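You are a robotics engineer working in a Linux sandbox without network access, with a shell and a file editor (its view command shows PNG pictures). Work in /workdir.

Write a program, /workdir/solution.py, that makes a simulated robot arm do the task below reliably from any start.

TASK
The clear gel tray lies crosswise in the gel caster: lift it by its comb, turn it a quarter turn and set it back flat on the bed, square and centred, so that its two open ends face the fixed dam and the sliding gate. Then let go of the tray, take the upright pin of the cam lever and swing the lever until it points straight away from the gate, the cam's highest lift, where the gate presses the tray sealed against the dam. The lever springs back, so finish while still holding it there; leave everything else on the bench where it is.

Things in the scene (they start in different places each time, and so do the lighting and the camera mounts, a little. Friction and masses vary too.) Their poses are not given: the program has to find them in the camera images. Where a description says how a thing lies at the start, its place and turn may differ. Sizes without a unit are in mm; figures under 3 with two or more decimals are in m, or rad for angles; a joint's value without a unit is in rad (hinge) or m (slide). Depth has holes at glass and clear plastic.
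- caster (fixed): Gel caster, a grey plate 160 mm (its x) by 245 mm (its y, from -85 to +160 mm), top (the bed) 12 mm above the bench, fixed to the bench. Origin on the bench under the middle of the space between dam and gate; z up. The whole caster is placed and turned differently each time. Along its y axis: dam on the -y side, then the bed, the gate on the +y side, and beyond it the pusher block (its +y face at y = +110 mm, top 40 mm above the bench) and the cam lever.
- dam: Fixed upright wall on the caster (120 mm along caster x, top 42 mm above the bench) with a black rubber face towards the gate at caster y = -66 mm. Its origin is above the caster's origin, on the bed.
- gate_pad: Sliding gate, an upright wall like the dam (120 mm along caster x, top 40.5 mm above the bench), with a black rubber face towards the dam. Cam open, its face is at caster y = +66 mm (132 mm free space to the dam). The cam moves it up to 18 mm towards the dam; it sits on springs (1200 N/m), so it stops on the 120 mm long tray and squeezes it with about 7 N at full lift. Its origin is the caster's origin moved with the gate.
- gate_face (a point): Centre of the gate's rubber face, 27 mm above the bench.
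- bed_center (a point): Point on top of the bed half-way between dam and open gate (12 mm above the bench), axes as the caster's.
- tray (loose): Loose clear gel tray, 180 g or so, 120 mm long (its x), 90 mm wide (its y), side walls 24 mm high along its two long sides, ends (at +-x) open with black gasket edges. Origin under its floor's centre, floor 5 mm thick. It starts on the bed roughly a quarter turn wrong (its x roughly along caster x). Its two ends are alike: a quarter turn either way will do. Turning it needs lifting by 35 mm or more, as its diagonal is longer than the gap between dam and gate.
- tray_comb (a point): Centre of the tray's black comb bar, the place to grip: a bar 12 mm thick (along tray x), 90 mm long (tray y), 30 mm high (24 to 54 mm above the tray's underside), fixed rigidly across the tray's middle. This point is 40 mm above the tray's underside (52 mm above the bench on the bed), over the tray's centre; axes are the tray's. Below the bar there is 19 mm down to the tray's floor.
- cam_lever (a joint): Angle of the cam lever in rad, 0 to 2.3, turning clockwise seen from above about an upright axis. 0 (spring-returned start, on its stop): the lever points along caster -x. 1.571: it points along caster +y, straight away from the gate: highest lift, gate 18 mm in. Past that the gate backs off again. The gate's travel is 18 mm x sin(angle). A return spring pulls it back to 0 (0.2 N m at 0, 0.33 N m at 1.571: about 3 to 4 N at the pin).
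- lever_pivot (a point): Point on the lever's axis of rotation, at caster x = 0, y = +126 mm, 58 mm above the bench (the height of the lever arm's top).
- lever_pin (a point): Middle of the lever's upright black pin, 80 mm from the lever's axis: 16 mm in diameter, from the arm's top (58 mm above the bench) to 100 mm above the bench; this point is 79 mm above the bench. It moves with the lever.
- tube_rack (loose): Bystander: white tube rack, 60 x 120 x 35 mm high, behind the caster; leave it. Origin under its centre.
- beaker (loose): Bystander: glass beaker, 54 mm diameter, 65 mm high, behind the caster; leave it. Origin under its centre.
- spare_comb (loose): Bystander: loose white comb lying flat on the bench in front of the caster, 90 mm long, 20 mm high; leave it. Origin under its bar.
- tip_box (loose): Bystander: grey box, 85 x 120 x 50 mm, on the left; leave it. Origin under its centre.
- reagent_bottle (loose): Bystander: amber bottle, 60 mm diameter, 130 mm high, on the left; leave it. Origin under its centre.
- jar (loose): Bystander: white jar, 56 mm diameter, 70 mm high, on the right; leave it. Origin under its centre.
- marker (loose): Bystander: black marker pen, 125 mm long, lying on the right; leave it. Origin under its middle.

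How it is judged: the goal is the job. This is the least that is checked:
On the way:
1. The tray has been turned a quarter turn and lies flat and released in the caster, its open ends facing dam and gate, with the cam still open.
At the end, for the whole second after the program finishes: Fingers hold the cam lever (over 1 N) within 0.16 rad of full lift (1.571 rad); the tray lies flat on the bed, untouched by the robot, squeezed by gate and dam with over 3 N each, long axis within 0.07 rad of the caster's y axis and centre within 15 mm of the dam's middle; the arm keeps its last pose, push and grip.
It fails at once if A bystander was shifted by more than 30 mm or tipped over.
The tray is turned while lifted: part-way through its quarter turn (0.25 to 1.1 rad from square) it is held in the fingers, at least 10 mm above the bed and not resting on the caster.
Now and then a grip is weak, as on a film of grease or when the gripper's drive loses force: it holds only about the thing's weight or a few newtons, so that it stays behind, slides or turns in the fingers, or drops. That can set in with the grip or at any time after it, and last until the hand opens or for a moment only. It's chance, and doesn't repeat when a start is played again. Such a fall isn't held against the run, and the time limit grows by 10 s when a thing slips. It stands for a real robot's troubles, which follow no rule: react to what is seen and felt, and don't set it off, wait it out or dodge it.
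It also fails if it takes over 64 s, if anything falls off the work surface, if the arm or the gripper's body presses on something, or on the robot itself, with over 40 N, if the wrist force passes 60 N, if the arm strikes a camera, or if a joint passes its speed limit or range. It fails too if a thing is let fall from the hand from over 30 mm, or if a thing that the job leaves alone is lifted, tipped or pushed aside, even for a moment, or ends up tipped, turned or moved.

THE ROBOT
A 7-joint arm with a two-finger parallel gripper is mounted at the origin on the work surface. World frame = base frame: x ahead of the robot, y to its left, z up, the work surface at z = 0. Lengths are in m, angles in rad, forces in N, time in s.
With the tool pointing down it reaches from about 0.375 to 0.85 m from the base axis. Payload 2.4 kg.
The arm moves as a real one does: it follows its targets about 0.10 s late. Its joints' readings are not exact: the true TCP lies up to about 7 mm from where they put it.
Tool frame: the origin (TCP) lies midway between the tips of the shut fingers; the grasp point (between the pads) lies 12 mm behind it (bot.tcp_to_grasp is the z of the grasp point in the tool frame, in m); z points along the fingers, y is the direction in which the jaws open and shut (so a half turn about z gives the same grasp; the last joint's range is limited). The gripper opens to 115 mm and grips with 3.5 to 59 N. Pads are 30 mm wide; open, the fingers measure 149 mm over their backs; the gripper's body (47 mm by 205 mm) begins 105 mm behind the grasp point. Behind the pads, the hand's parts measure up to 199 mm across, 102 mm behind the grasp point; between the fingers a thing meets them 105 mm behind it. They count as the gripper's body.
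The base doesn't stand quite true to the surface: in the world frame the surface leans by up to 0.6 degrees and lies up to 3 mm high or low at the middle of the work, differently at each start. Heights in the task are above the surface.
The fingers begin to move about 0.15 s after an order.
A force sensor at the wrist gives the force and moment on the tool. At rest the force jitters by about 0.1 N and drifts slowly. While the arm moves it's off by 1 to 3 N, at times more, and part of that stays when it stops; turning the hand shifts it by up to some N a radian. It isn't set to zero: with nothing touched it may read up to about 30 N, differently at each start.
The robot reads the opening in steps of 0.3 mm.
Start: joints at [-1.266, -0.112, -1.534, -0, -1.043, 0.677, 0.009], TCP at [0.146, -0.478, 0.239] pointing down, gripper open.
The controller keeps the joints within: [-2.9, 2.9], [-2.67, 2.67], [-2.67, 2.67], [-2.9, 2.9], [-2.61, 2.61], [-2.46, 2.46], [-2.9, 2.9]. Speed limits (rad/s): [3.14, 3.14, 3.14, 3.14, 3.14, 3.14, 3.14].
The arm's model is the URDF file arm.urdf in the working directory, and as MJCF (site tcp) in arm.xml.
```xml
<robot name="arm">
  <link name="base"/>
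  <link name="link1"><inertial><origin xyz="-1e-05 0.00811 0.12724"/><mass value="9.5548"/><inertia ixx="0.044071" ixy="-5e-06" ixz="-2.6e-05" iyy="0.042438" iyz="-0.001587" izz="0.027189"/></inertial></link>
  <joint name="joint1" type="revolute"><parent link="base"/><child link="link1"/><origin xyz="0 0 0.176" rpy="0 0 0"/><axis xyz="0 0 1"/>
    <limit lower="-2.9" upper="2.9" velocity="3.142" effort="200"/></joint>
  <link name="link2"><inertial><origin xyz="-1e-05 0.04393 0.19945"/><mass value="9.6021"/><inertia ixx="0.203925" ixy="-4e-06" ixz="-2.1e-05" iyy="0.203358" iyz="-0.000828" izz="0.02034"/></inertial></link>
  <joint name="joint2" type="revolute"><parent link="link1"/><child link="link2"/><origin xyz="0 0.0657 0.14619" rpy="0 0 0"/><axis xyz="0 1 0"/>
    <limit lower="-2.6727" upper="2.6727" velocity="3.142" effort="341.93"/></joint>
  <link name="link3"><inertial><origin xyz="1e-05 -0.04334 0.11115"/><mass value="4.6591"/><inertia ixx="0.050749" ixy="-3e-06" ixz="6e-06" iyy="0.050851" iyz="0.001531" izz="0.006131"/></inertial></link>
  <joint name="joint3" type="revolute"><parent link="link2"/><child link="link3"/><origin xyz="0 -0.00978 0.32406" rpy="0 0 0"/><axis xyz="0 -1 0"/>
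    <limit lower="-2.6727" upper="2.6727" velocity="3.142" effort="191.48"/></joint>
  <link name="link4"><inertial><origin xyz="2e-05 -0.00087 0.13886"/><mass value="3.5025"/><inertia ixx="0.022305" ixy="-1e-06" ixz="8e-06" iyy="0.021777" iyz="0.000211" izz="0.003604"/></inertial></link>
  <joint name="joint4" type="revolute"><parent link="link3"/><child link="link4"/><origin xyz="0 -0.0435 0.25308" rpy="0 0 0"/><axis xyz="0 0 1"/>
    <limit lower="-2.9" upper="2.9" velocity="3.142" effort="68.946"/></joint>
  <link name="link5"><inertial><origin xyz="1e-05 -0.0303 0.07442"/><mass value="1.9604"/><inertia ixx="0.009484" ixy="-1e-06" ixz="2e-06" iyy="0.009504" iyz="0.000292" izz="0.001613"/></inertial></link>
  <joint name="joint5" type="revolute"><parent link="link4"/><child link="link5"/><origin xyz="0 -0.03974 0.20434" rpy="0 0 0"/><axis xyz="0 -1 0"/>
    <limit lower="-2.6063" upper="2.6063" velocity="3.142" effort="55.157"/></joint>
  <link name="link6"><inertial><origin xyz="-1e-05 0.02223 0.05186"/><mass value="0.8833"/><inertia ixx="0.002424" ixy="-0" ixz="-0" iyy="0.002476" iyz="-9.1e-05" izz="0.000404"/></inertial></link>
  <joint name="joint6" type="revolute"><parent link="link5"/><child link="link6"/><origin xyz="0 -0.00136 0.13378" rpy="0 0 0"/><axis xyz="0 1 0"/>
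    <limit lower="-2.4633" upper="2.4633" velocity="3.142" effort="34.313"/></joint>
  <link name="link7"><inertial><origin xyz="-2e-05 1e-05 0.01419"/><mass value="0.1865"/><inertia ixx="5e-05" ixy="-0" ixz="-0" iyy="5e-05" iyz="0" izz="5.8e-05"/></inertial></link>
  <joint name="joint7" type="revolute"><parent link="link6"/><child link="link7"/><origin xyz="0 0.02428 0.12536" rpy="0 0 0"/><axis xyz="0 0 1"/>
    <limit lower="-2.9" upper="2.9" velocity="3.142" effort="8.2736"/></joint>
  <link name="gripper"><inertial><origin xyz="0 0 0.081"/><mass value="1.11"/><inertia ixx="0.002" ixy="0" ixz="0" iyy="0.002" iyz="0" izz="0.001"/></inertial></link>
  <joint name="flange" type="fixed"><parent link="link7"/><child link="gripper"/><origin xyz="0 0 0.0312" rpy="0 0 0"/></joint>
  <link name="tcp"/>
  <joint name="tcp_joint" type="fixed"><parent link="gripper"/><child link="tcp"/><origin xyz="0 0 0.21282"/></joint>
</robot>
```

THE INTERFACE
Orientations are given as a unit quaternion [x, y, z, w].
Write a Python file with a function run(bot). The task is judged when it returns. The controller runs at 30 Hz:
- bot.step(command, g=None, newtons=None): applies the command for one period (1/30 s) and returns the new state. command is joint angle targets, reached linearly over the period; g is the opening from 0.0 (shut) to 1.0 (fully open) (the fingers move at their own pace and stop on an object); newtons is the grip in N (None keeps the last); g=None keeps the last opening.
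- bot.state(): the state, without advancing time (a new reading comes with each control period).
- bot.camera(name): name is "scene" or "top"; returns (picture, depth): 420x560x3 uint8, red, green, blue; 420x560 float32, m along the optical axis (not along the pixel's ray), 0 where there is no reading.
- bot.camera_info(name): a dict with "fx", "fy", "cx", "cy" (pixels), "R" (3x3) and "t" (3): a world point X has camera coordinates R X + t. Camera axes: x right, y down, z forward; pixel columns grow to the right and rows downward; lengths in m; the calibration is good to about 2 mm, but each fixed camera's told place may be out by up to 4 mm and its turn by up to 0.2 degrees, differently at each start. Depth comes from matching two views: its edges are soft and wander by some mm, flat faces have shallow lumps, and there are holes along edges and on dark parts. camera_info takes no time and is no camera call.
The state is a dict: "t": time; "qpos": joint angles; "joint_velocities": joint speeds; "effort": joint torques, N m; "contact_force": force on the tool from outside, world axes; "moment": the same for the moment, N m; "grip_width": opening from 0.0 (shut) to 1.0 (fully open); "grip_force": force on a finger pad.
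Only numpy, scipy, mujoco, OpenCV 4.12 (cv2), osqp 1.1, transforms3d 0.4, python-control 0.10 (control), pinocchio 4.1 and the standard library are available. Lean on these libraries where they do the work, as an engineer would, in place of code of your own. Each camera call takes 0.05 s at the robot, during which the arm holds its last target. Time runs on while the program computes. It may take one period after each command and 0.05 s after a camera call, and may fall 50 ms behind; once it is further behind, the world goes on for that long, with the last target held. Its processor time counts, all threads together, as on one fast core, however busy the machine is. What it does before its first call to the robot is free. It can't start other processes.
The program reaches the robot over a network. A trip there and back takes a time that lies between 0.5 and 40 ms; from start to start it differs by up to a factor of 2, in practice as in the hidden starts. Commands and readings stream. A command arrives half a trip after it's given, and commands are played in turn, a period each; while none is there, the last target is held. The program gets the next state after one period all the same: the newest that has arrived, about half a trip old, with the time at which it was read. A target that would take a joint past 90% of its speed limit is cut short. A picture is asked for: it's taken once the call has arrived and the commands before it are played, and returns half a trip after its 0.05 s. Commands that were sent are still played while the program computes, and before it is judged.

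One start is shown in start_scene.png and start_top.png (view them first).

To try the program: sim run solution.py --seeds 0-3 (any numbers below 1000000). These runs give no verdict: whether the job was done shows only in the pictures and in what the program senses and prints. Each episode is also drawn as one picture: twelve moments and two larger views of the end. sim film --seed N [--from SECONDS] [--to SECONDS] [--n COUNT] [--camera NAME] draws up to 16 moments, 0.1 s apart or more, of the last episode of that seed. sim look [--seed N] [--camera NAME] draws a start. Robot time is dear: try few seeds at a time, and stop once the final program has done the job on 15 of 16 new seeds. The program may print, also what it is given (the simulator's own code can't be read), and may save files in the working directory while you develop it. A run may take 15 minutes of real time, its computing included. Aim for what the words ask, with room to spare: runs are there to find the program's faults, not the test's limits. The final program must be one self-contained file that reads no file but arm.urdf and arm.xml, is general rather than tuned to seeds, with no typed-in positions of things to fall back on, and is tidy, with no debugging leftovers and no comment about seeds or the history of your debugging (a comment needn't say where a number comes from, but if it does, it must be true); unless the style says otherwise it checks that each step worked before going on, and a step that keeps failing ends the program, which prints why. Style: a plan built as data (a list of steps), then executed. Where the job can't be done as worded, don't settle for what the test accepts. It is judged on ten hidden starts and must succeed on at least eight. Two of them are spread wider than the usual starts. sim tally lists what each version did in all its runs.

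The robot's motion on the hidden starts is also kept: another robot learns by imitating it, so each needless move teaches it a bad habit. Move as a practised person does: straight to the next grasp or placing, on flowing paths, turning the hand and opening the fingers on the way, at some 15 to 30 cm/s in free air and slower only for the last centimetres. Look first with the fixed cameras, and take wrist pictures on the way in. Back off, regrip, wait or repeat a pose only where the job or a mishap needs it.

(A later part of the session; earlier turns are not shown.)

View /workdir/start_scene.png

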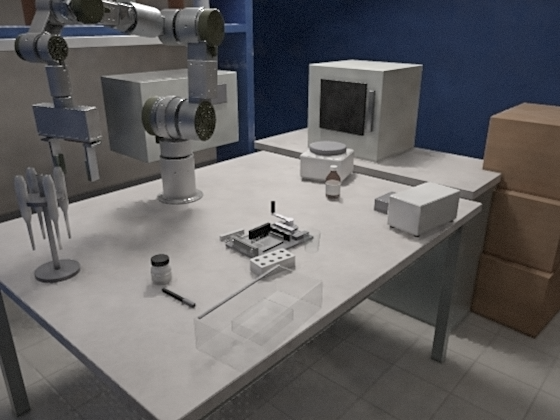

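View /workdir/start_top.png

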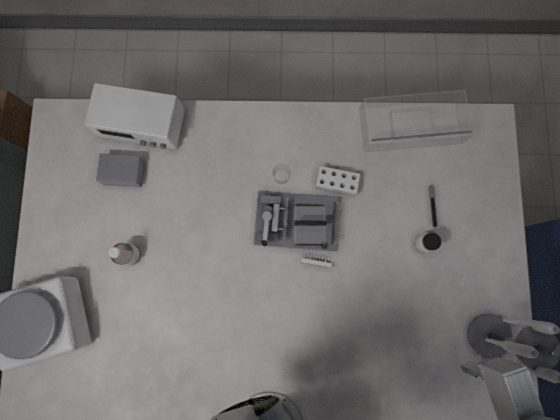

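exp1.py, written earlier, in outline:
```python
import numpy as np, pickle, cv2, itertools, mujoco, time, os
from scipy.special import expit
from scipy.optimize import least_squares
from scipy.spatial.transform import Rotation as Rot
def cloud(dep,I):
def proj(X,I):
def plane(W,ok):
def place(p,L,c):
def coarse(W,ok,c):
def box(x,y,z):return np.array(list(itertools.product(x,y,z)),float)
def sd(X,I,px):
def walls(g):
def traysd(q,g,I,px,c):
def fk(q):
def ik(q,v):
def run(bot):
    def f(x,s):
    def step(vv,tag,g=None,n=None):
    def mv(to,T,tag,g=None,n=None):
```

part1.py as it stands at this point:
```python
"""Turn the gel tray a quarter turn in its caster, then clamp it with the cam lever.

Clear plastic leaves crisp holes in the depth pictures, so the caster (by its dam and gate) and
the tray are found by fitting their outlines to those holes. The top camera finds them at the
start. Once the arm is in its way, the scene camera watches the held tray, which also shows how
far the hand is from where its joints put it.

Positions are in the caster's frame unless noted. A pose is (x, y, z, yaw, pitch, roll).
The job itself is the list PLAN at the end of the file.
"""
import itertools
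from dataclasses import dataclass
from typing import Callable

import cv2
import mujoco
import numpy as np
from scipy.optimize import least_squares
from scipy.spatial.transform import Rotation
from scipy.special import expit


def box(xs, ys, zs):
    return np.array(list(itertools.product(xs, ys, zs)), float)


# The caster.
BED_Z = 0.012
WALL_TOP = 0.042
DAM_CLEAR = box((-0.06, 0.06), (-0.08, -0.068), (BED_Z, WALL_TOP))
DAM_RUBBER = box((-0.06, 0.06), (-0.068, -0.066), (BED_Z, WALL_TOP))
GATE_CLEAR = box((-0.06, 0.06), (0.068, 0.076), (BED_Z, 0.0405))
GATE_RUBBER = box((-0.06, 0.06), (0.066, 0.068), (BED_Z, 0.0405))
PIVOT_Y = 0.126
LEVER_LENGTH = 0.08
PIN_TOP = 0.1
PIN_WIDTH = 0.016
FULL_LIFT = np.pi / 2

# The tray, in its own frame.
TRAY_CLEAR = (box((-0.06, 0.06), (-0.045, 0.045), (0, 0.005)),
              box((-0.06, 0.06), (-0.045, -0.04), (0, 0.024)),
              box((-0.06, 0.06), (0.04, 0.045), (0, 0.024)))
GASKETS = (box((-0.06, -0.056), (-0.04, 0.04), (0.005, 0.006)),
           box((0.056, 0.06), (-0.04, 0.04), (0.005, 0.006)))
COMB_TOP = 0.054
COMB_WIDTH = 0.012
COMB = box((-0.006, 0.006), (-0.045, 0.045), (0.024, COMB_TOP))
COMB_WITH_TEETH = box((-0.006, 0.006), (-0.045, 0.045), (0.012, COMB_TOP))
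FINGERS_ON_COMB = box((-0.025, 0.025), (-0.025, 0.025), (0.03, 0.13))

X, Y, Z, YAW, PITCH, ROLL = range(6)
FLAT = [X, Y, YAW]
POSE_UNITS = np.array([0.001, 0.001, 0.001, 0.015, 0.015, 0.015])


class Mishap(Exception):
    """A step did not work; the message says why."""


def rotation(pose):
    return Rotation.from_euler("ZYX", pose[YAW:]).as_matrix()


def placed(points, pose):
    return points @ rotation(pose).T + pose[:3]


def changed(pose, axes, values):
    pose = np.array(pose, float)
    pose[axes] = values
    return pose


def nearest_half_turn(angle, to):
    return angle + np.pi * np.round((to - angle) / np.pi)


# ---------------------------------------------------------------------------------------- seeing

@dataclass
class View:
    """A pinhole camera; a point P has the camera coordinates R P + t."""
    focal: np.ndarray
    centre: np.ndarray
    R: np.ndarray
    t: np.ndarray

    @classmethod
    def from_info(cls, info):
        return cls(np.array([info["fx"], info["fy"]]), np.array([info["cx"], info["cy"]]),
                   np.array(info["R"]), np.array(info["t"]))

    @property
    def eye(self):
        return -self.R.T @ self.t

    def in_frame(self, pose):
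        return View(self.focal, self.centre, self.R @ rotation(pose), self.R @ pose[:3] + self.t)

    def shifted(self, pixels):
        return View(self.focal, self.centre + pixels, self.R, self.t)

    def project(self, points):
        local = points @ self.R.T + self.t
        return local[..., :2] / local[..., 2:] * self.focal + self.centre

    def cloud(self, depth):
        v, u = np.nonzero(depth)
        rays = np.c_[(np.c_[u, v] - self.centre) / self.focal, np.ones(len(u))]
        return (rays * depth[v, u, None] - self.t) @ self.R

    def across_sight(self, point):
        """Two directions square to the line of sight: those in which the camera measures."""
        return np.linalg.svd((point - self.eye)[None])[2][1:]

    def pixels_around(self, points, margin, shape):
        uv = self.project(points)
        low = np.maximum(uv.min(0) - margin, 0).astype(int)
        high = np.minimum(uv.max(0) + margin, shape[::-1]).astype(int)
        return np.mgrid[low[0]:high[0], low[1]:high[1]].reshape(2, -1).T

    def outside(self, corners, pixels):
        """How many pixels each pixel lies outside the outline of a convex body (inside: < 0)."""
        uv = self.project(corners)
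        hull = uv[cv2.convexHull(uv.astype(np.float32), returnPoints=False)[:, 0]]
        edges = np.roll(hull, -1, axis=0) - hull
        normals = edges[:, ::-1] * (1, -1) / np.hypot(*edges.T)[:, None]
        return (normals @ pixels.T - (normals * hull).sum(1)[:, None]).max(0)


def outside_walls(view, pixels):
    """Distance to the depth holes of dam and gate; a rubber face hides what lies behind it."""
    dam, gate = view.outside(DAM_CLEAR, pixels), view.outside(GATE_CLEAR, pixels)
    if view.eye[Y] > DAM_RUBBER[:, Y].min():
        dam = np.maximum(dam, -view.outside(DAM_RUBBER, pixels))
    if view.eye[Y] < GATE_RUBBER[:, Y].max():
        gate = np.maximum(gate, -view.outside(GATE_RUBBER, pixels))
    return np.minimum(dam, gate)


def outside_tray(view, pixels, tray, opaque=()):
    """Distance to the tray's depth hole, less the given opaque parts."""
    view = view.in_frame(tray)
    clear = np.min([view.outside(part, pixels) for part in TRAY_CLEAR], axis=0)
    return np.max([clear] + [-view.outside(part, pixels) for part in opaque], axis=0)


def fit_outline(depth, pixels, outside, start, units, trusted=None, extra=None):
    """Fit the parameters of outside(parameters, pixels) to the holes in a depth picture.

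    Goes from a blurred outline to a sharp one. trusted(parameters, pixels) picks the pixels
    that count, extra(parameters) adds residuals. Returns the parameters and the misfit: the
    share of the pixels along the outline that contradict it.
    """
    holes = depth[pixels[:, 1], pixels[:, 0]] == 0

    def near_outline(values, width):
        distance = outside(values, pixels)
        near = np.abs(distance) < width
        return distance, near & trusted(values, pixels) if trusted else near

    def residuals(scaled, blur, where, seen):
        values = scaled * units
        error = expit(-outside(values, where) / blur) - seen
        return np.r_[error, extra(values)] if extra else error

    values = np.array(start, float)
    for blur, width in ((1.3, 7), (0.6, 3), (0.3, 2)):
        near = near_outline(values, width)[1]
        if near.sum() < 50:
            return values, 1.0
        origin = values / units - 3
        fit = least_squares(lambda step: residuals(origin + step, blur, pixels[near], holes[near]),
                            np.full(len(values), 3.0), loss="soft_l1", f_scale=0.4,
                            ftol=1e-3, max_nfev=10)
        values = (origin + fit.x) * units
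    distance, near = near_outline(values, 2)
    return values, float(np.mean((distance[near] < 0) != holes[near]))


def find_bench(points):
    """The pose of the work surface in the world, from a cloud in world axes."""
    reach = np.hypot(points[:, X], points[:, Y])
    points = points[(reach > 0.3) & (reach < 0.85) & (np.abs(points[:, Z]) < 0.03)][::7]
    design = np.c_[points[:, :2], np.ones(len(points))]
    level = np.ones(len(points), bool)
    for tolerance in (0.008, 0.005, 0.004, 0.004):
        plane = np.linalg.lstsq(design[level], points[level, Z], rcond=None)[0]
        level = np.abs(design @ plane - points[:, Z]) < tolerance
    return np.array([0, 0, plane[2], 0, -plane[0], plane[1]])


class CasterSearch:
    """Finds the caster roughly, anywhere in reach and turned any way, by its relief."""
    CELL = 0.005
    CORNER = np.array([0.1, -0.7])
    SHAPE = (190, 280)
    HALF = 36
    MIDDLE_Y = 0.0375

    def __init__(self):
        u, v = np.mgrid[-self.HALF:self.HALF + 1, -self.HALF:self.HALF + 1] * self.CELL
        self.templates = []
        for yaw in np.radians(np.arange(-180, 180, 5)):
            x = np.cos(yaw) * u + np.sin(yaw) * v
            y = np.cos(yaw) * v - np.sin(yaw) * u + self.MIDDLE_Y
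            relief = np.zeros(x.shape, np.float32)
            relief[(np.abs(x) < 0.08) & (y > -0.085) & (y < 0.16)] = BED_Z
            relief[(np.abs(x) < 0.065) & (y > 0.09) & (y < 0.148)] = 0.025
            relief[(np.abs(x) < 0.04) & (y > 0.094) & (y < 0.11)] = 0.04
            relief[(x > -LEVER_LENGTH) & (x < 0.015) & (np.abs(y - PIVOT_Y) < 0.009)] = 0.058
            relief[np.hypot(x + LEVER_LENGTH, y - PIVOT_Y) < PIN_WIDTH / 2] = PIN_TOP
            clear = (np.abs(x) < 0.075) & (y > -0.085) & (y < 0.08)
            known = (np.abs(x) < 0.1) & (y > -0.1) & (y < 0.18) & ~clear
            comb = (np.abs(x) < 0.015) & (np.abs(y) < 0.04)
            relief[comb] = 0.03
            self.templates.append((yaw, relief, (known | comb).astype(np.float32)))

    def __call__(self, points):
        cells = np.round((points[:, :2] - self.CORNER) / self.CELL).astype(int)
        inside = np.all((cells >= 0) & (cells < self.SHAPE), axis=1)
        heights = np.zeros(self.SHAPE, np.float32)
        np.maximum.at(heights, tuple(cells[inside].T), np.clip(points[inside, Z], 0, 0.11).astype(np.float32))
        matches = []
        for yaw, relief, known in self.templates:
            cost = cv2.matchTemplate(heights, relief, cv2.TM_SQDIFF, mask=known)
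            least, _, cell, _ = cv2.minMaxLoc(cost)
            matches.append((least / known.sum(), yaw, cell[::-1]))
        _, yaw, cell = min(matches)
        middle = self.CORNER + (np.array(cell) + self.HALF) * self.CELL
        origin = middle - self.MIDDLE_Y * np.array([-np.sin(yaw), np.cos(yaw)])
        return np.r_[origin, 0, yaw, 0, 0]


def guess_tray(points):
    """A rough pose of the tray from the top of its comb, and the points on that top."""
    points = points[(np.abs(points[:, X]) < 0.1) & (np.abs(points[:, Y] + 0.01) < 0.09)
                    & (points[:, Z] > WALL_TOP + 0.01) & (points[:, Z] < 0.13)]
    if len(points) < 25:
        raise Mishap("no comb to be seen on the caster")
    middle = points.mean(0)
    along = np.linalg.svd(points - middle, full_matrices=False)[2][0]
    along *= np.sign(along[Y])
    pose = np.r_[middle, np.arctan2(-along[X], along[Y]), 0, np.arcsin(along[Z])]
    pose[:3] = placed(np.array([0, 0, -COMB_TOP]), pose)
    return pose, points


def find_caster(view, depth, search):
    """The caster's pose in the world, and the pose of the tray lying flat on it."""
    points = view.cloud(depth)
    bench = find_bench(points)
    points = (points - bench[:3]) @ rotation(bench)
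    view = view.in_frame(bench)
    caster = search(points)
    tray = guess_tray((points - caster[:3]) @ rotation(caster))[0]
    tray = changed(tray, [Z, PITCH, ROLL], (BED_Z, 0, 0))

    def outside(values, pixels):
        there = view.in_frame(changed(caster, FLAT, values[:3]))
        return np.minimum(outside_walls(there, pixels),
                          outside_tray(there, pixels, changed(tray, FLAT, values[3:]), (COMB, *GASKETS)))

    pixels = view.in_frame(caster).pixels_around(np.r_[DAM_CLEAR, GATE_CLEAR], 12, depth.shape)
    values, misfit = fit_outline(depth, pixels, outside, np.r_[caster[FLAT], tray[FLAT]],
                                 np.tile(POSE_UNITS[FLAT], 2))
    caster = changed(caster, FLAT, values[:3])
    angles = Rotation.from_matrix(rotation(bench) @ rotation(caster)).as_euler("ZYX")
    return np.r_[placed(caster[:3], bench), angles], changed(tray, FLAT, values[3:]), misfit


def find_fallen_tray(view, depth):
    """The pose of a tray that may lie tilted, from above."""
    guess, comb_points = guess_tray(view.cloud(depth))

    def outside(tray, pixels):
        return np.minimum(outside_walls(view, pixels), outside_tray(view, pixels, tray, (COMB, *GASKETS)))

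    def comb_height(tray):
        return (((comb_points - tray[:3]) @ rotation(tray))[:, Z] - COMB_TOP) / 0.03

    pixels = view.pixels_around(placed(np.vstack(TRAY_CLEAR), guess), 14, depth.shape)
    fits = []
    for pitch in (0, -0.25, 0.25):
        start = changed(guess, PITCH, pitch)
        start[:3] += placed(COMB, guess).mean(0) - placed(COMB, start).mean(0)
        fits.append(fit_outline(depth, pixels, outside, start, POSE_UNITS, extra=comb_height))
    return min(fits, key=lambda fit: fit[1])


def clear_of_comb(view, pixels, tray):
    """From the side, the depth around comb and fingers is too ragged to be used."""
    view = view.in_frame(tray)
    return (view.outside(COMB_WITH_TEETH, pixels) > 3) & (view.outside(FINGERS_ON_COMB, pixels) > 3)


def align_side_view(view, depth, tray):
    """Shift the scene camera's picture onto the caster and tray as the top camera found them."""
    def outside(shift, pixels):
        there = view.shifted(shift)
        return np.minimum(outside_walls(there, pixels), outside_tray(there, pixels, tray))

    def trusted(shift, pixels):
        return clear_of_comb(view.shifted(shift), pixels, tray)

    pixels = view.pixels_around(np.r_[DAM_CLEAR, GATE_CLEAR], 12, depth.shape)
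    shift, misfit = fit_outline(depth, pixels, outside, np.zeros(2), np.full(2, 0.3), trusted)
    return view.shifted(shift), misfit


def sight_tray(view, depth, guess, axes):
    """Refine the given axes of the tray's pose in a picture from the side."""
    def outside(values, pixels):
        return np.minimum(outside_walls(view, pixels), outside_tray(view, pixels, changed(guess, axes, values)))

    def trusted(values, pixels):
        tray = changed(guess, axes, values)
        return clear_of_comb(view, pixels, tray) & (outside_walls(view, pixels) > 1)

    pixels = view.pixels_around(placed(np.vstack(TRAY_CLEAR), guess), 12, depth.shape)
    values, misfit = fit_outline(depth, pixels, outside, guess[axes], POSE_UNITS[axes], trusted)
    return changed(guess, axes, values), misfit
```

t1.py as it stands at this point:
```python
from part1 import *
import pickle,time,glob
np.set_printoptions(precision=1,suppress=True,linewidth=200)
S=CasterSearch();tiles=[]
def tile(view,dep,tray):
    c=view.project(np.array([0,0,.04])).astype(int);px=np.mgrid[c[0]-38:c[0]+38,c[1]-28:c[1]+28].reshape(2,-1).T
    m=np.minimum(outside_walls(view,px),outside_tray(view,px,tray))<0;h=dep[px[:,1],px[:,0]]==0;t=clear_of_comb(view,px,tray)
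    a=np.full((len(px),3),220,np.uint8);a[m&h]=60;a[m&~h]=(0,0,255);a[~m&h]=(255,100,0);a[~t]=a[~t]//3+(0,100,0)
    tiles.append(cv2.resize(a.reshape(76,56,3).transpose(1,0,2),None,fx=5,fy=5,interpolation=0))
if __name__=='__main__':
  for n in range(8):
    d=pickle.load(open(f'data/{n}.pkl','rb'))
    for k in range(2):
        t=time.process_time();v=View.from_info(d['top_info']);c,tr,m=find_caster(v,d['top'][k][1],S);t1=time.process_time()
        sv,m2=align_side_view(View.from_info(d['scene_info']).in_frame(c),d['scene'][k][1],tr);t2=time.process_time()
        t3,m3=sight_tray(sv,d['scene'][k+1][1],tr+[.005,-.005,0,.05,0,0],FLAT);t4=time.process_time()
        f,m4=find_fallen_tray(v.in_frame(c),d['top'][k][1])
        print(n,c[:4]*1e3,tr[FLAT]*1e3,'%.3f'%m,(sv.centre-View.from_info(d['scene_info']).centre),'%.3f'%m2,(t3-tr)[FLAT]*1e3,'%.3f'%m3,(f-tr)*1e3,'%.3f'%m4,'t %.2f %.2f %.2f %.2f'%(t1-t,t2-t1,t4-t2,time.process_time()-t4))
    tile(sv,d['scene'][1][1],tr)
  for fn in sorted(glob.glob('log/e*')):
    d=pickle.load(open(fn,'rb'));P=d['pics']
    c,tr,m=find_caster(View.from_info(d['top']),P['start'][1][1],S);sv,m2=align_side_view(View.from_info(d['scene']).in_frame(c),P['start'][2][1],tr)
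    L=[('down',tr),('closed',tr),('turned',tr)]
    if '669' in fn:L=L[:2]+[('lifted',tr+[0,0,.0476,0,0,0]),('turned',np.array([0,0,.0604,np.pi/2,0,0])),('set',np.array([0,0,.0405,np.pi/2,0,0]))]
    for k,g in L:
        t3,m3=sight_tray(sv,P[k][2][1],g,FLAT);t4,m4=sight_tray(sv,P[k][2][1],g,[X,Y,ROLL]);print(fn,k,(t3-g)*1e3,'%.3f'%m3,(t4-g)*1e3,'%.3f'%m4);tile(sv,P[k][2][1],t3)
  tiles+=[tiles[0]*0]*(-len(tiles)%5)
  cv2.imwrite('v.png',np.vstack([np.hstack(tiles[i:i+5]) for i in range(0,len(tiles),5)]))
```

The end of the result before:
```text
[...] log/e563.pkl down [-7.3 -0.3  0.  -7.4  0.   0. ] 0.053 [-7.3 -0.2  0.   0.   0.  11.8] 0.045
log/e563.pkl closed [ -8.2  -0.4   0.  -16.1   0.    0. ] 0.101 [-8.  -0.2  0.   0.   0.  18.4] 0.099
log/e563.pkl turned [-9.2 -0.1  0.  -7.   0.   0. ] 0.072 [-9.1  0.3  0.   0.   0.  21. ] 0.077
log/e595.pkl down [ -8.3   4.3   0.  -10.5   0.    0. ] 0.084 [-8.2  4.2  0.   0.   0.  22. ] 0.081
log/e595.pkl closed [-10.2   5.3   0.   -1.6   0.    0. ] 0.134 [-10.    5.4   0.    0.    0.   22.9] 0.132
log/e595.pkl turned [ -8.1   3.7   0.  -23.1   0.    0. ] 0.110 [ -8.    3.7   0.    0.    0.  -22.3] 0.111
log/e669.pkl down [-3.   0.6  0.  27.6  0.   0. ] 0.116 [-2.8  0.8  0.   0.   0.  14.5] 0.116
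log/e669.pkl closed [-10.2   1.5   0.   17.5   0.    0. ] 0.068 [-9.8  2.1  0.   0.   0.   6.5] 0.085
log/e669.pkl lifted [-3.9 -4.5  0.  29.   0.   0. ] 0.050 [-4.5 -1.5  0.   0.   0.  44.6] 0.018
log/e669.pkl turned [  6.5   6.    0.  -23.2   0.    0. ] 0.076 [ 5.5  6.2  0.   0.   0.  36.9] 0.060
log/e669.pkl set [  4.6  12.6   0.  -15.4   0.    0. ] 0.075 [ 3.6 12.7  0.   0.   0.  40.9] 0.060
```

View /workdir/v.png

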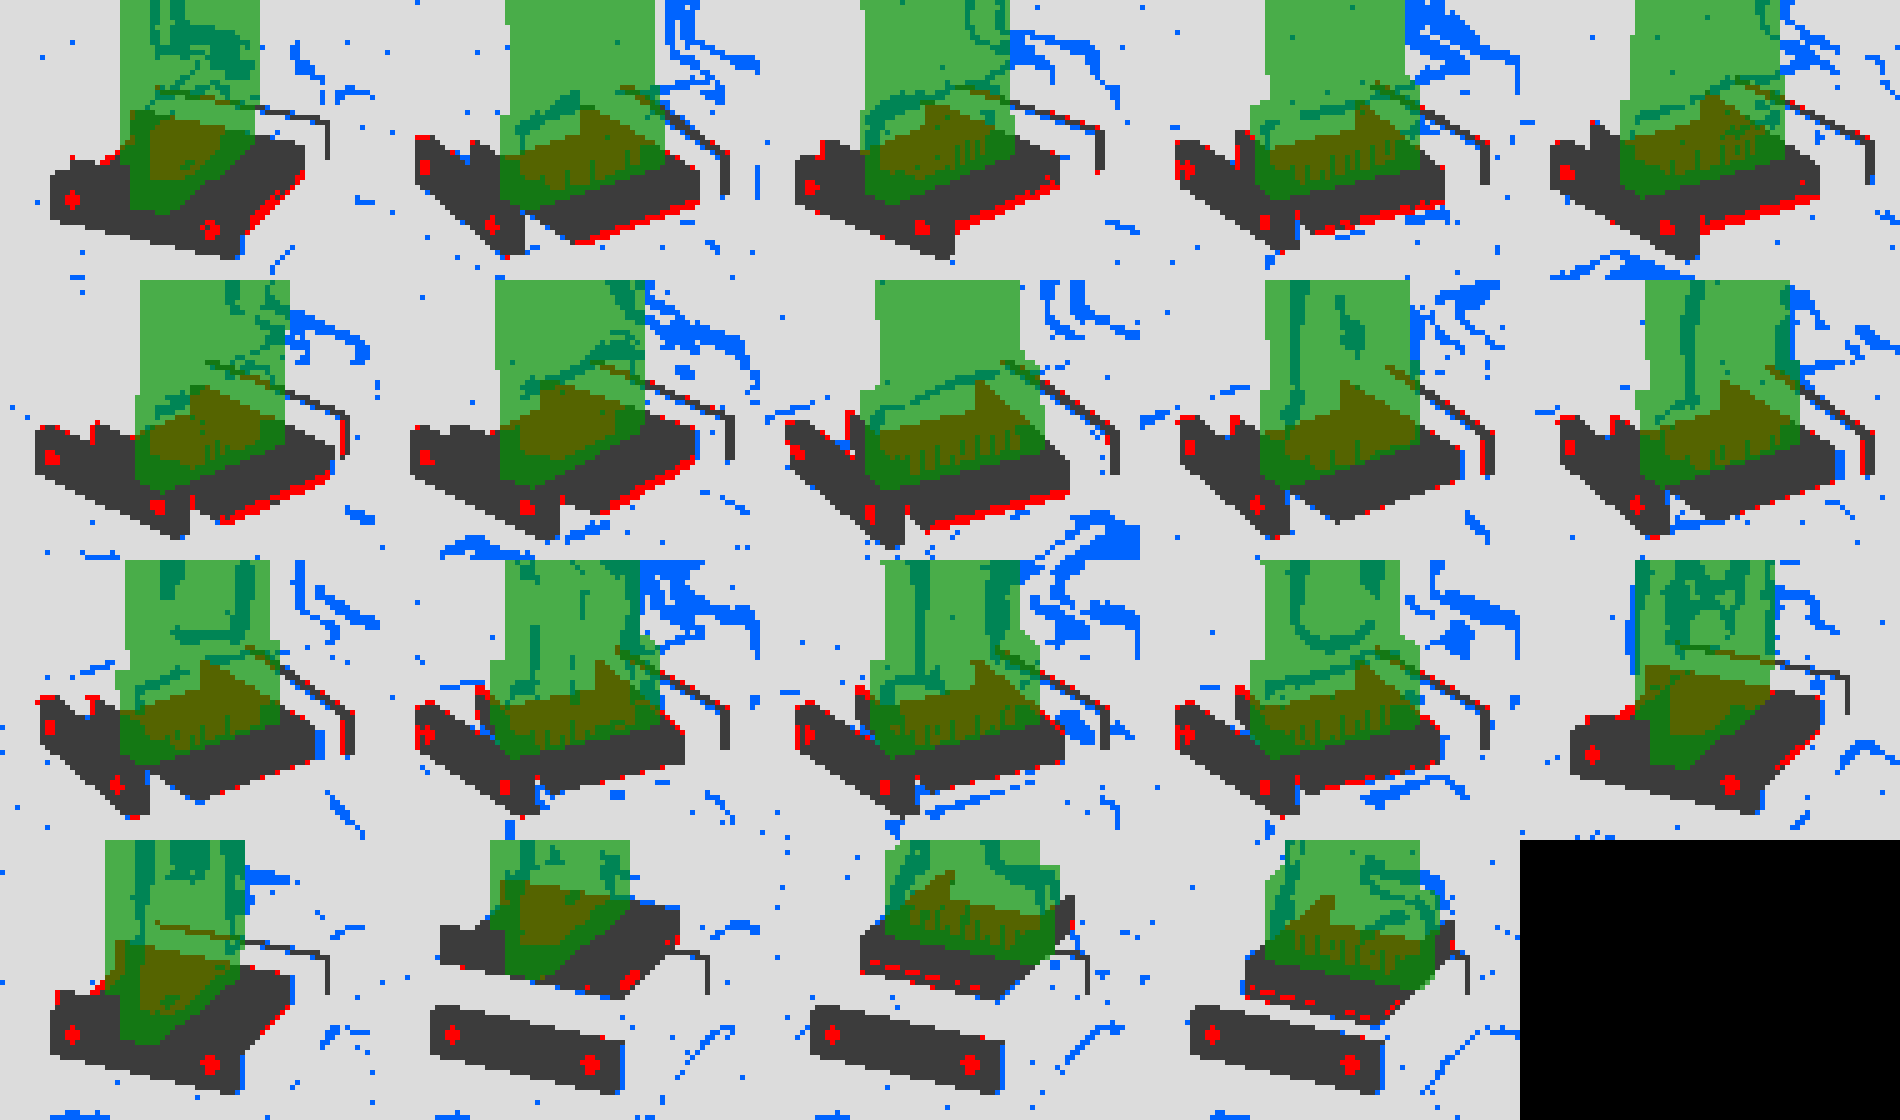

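```bash
cd /workdir; python - <<'E'
s=open('part1.py').read()
s=s.replace("TRAY_CLEAR = (box((-0.06, 0.06), (-0.045, 0.045), (0, 0.005))","TRAY_CLEAR = (box((-0.056, 0.056), (-0.045, 0.045), (0, 0.005))")
s=s.replace("(-0.04, 0.04), (0.005, 0.006))","(-0.04, 0.04), (0, 0.005))")
s=s.replace("outside_tray(there, pixels, tray))","outside_tray(there, pixels, tray, GASKETS))")
s=s.replace("outside_tray(view, pixels, changed(guess, axes, values)))","outside_tray(view, pixels, changed(guess, axes, values), GASKETS))")
open('part1.py','w').write(s)
E
sed -i 's/outside_tray(view,px,tray))/outside_tray(view,px,tray,GASKETS))/' t1.py
cat > t2.py <<'E'
from t1 import *
from scipy.ndimage import map_coordinates as mc
T=[]
def dark(im):
    g=im.mean(2).astype(np.float32);return 1-g/cv2.morphologyEx(g,cv2.MORPH_CLOSE,cv2.getStructuringElement(cv2.MORPH_ELLIPSE,(7,7))).clip(1)
def gfit(view,im,tray,axes):
    D=dark(im);G=min(GASKETS,key=lambda g:np.linalg.norm(placed(g,tray).mean(0)-view.eye))
    px=view.pixels_around(placed(G,tray),8,D.shape);x=np.r_[tray[axes]/POSE_UNITS[axes],.6]
    for blur in(1,.4):
        k=px[view.outside(placed(G,changed(tray,axes,x[:-1]*POSE_UNITS[axes])),px)<3]
        f=lambda x:x[-1]*expit(-view.outside(placed(G,changed(tray,axes,x[:-1]*POSE_UNITS[axes])),k)/blur)-D[k[:,1],k[:,0]]
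        r=least_squares(f,x,loss='soft_l1',f_scale=.1);x=r.x
    p=changed(tray,axes,x[:-1]*POSE_UNITS[axes]);c=view.project(placed(G,p).mean(0)).astype(int)
    s=np.s_[c[1]-12:c[1]+12,c[0]-20:c[0]+20];a=cv2.resize(np.vstack([im[s][...,::-1],np.dstack([D[s]*255]*3).astype(np.uint8)]),None,fx=7,fy=7,interpolation=0)
    h=cv2.convexHull(((view.project(placed(G,p))-c+[20.5,12.5+24])*7).astype(np.int32));cv2.polylines(a,[h],True,(0,0,255));T.append(a)
    return (p-tray)*1e3,round(x[-1],2),round(r.fun.std(),3)
def mid(view,im,p,zs,half,sign):
    g=im.mean(2);out=[]
    for z in zs:
        u,v=view.project(p+[0,0,z]);sc=view.focal[0]/(view.R@(p+[0,0,z])+view.t)[2];s=np.arange(-half,half,.0002)*sc
        pr=lambda o:mc(g,[0*s+v,u+s+o],order=1);G=pr(.7)-pr(-.7);l,r=s[np.argmin(np.where(s<0,G,0))]/sc,s[np.argmax(np.where(s>0,G,0))]/sc
        out.append(((l+r)/2,r-l))
    return np.array(out).T*1e3
for n in range(8):
    d=pickle.load(open(f'data/{n}.pkl','rb'))
    for k in range(2):
        v=View.from_info(d['top_info']);c,tr,m=find_caster(v,d['top'][k][1],S)
        sv,m2=align_side_view(View.from_info(d['scene_info']).in_frame(c),d['scene'][k][1],tr)
        t3,m3=sight_tray(sv,d['scene'][k+1][1],tr+[.005,-.005,0,.05,0,0],FLAT);f,m4=find_fallen_tray(v.in_frame(c),d['top'][k][1])
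        print(n,'%.3f %.3f %.3f'%(m,m2,m3),(t3-tr)[FLAT]*1e3,(f-tr)*1e3,gfit(sv,d['scene'][k][0],tr,[X]),'pin',mid(sv,d['scene'][k][0],np.array([-.08,.126,0]),np.linspace(.07,.09,6),.016,1).mean(1))
    T.pop()
for fn in sorted(glob.glob('log/e*')):
    d=pickle.load(open(fn,'rb'));P=d['pics']
    c,tr,m=find_caster(View.from_info(d['top']),P['start'][1][1],S);sv,m2=align_side_view(View.from_info(d['scene']).in_frame(c),P['start'][2][1],tr)
    L=[('start',tr,[X]),('down',tr,[X]),('closed',tr,[X])]
    if '669' in fn:L=L+[('lifted',tr+[-.007,0,.0476,0,0,0],[X,Y]),('turned',np.array([0.005,0.01,.0604,np.pi/2,0,0]),[X,Y]),('set',np.array([0.005,0.01,.0405,np.pi/2,0,0]),[X,Y])]
    from exp1 import fk
    for k,g,ax in L:
        p=(fk(P[k][0]['qpos'])[0]-c[:3])@rotation(c)
        print(fn,k,g[:3]*1e3,gfit(sv,P[k][2][0],g,ax),p*1e3)
        if k not in('start','down'):print('    ',*mid(sv,P[k][2][0],p,np.linspace(.04,.09,8),.045,1))
T+=[T[0]*0]*(-len(T)%7)
cv2.imwrite('v.png',np.vstack([np.hstack(T[i:i+7]) for i in range(0,len(T),7)]))
E
OMP_NUM_THREADS=1 OPENBLAS_NUM_THREADS=1 python t2.py
```

View /workdir/v.png

```text
0 0.035 0.083 0.054 [-0.8 -0.1  9.4] [  1.   -0.4  -2.8  -0.9 -17.2 -13.3] (array([-0.6,  0. ,  0. ,  0. ,  0. ,  0. ]), np.float64(0.76), np.float64(0.136)) pin [-0.6 11.4]
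0 0.038 0.053 0.060 [-0.9 -0.3  9.1] [  1.3  -0.4  -3.8  -1.  -19.  -11. ] (array([-0.6,  0. ,  0. ,  0. ,  0. ,  0. ]), np.float64(0.75), np.float64(0.131)) pin [-0.6 11.4]
1 0.035 0.079 0.046 [-0.5 -0.2  1.7] [  0.9  -0.   -3.4  -0.3 -16.1   0.4] (array([-2.2,  0. ,  0. ,  0. ,  0. ,  0. ]), np.float64(0.4), np.float64(0.174)) pin [-0.6 11.3]
1 0.030 0.072 0.053 [-0.1 -0.4 -3.3] [  0.9  -0.2  -3.   -0.8 -15.4 -11.2] (array([-1.5,  0. ,  0. ,  0. ,  0. ,  0. ]), np.float64(0.41), np.float64(0.174)) pin [-0.7 11.3]
2 0.042 0.065 0.047 [ 0.3  0.7 -7.4] [  0.6  -0.   -2.2   0.5 -12.7  15.9] (array([-1.3,  0. ,  0. ,  0. ,  0. ,  0. ]), np.float64(0.67), np.float64(0.093)) pin [-3.  11.8]
2 0.037 0.045 0.039 [ 0.2  0.5 -5. ] [  0.7  -0.3  -2.8   1.2 -14.    7.5] (array([-1.2,  0. ,  0. ,  0. ,  0. ,  0. ]), np.float64(0.67), np.float64(0.088)) pin [-2.9 12. ]
3 0.035 0.096 0.143 [  0.9  -1.5 -34.9] [  0.9  -0.5  -3.5  -1.  -15.  -19.4] (array([-3.8,  0. ,  0. ,  0. ,  0. ,  0. ]), np.float64(0.58), np.float64(0.17)) pin [-2.2 11.4]
3 0.053 0.113 0.072 [-0.9 -0.4 -9.2] [  1.2  -0.9  -4.6  -1.9 -23.  -31.4] (array([-3.8,  0. ,  0. ,  0. ,  0. ,  0. ]), np.float64(0.57), np.float64(0.17)) pin [-2.3 11.4]
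4 0.045 0.063 0.028 [-0.2  0.4 -3.5] [  1.4   0.   -2.9   1.1 -27.   11.2] (array([-0.7,  0. ,  0. ,  0. ,  0. ,  0. ]), np.float64(0.84), np.float64(0.119)) pin [-1.9 12. ]
4 0.049 0.046 0.068 [ 0.2  0.1 -6.6] [  1.5   0.   -3.5  -0.6 -25.6  11.8] (array([-0.7,  0. ,  0. ,  0. ,  0. ,  0. ]), np.float64(0.84), np.float64(0.119)) pin [-1.8 12.1]
5 0.033 0.046 0.048 [0.1 0.5 7.8] [  1.1   0.5  -2.7   2.  -19.7  26.7] (array([-2.6,  0. ,  0. ,  0. ,  0. ,  0. ]), np.float64(0.45), np.float64(0.152)) pin [-1.7 12. ]
5 0.033 0.051 0.073 [ 0.1  0.2 11.8] [  1.1  -0.5  -3.5  -1.6 -18.2 -21.3] (array([-2.5,  0. ,  0. ,  0. ,  0. ,  0. ]), np.float64(0.45), np.float64(0.151)) pin [-1.7 12. ]
6 0.039 0.074 0.072 [ 0.4 -0.1  0.7] [  1.7  -0.   -3.5  -0.8 -27.8  -6.8] (array([-0.1,  0. ,  0. ,  0. ,  0. ,  0. ]), np.float64(0.59), np.float64(0.083)) pin [-0.4 13. ]
6 0.033 0.078 0.055 [ 0.5  0.1 -1.2] [  1.5  -0.2  -3.1  -1.  -26.5 -11.3] (array([-0.,  0.,  0.,  0.,  0.,  0.]), np.float64(0.6), np.float64(0.084)) pin [-0.4 12.9]
7 0.051 0.089 0.053 [ 0.   0.4 -7.3] [  1.1  -0.4  -3.3   0.  -16.9  -7.6] (array([0.2, 0. , 0. , 0. , 0. , 0. ]), np.float64(0.8), np.float64(0.111)) pin [-1.4 12.7]
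7 0.055 0.061 0.048 [ 0.1  0.3 -5.7] [  1.1  -0.4  -3.3  -1.2 -15.2 -20.4] (array([0.3, 0. , 0. , 0. , 0. , 0. ]), np.float64(0.8), np.float64(0.11)) pin [-1.4 12.7]
log/e563.pkl start [ 7.8  3.1 12. ] (array([-1.9,  0. ,  0. ,  0. ,  0. ,  0. ]), np.float64(0.41), np.float64(0.174)) [-312.3 -437.4  231.1]
log/e563.pkl down [ 7.8  3.1 12. ] (array([-2.,  0.,  0.,  0.,  0.,  0.]), np.float64(0.45), np.float64(0.167)) [ 7.9  3.2 42.3]
log/e563.pkl closed [ 7.8  3.1 12. ] (array([-2.6,  0. ,  0. ,  0. ,  0. ,  0. ]), np.float64(0.5), np.float64(0.163)) [ 8.   3.3 41.9]
     [  4.4   4.    4.1   3.8 -10.    4.6   4.7   4.8] [48.8 47.6 47.4 48.4 20.4 49.2 49.4 49.2]
log/e595.pkl start [ 2.7  1.7 12. ] (array([-3.6,  0. ,  0. ,  0. ,  0. ,  0. ]), np.float64(0.58), np.float64(0.166)) [-347.9 -487.4  233.8]
log/e595.pkl down [ 2.7  1.7 12. ] (array([-3.7,  0. ,  0. ,  0. ,  0. ,  0. ]), np.float64(0.58), np.float64(0.175)) [ 2.9  1.8 42.4]
log/e595.pkl closed [ 2.7  1.7 12. ] (array([-4.6,  0. ,  0. ,  0. ,  0. ,  0. ]), np.float64(0.74), np.float64(0.166)) [ 2.9  1.8 42. ]
     [1.4 1.7 1.3 2.  1.7 2.  2.2 4.6] [42.4 42.2 43.  42.  43.  42.8 42.8 47.2]
log/e669.pkl start [-4.5 -0.8 12. ] (array([-0.6,  0. ,  0. ,  0. ,  0. ,  0. ]), np.float64(0.76), np.float64(0.129)) [-624.8 -275.1  222.1]
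log/e669.pkl down [-4.5 -0.8 12. ] (array([-0.2,  0. ,  0. ,  0. ,  0. ,  0. ]), np.float64(0.78), np.float64(0.09)) [-4.5 -0.9 42.5]
log/e669.pkl closed [-4.5 -0.8 12. ] (array([-7.7,  0. ,  0. ,  0. ,  0. ,  0. ]), np.float64(0.73), np.float64(0.138)) [-4.5 -0.9 42.2]
     [ -7.9  -2.6  -3.3   4.1 -14.2  -2.3  -2.4  -2.6] [38.6 49.2 50.2 65.4 28.8 53.  52.8 52.8]
log/e669.pkl lifted [-11.5  -0.8  59.6] (array([ 5.7, -0.9,  0. ,  0. ,  0. ,  0. ]), np.float64(0.89), np.float64(0.359)) [-5.7 -0.4 89.7]
     [-1.8 -1.8 -1.4 -1.5 -2.2 -2.4 -2.5 -2.6] [50.4 50.4 51.6 51.4 52.4 52.4 52.2 52. ]
log/e669.pkl turned [ 5.  10.  60.4] (array([ 6.4, -2.8,  0. ,  0. ,  0. ,  0. ]), np.float64(0.64), np.float64(0.148)) [-1.6  0.4 90.5]
     [-5.2 -5.3 -4.6 -3.8 -2.5 -2.6 -2.2 -2.3] [45.6 45.4 43.6 45.2 42.2 42.  43.2 43. ]
log/e669.pkl set [ 5.  10.  40.5] (array([-2.2,  2.3,  0. ,  0. ,  0. ,  0. ]), np.float64(0.77), np.float64(0.117)) [-0.7  0.  73.4]
     [-4.5 -5.6 -5.7 -5.  -5.1 -4.4 -4.4 -2.6] [43.8 45.6 45.4 47.2 47.  45.2 45.2 43.2]
```

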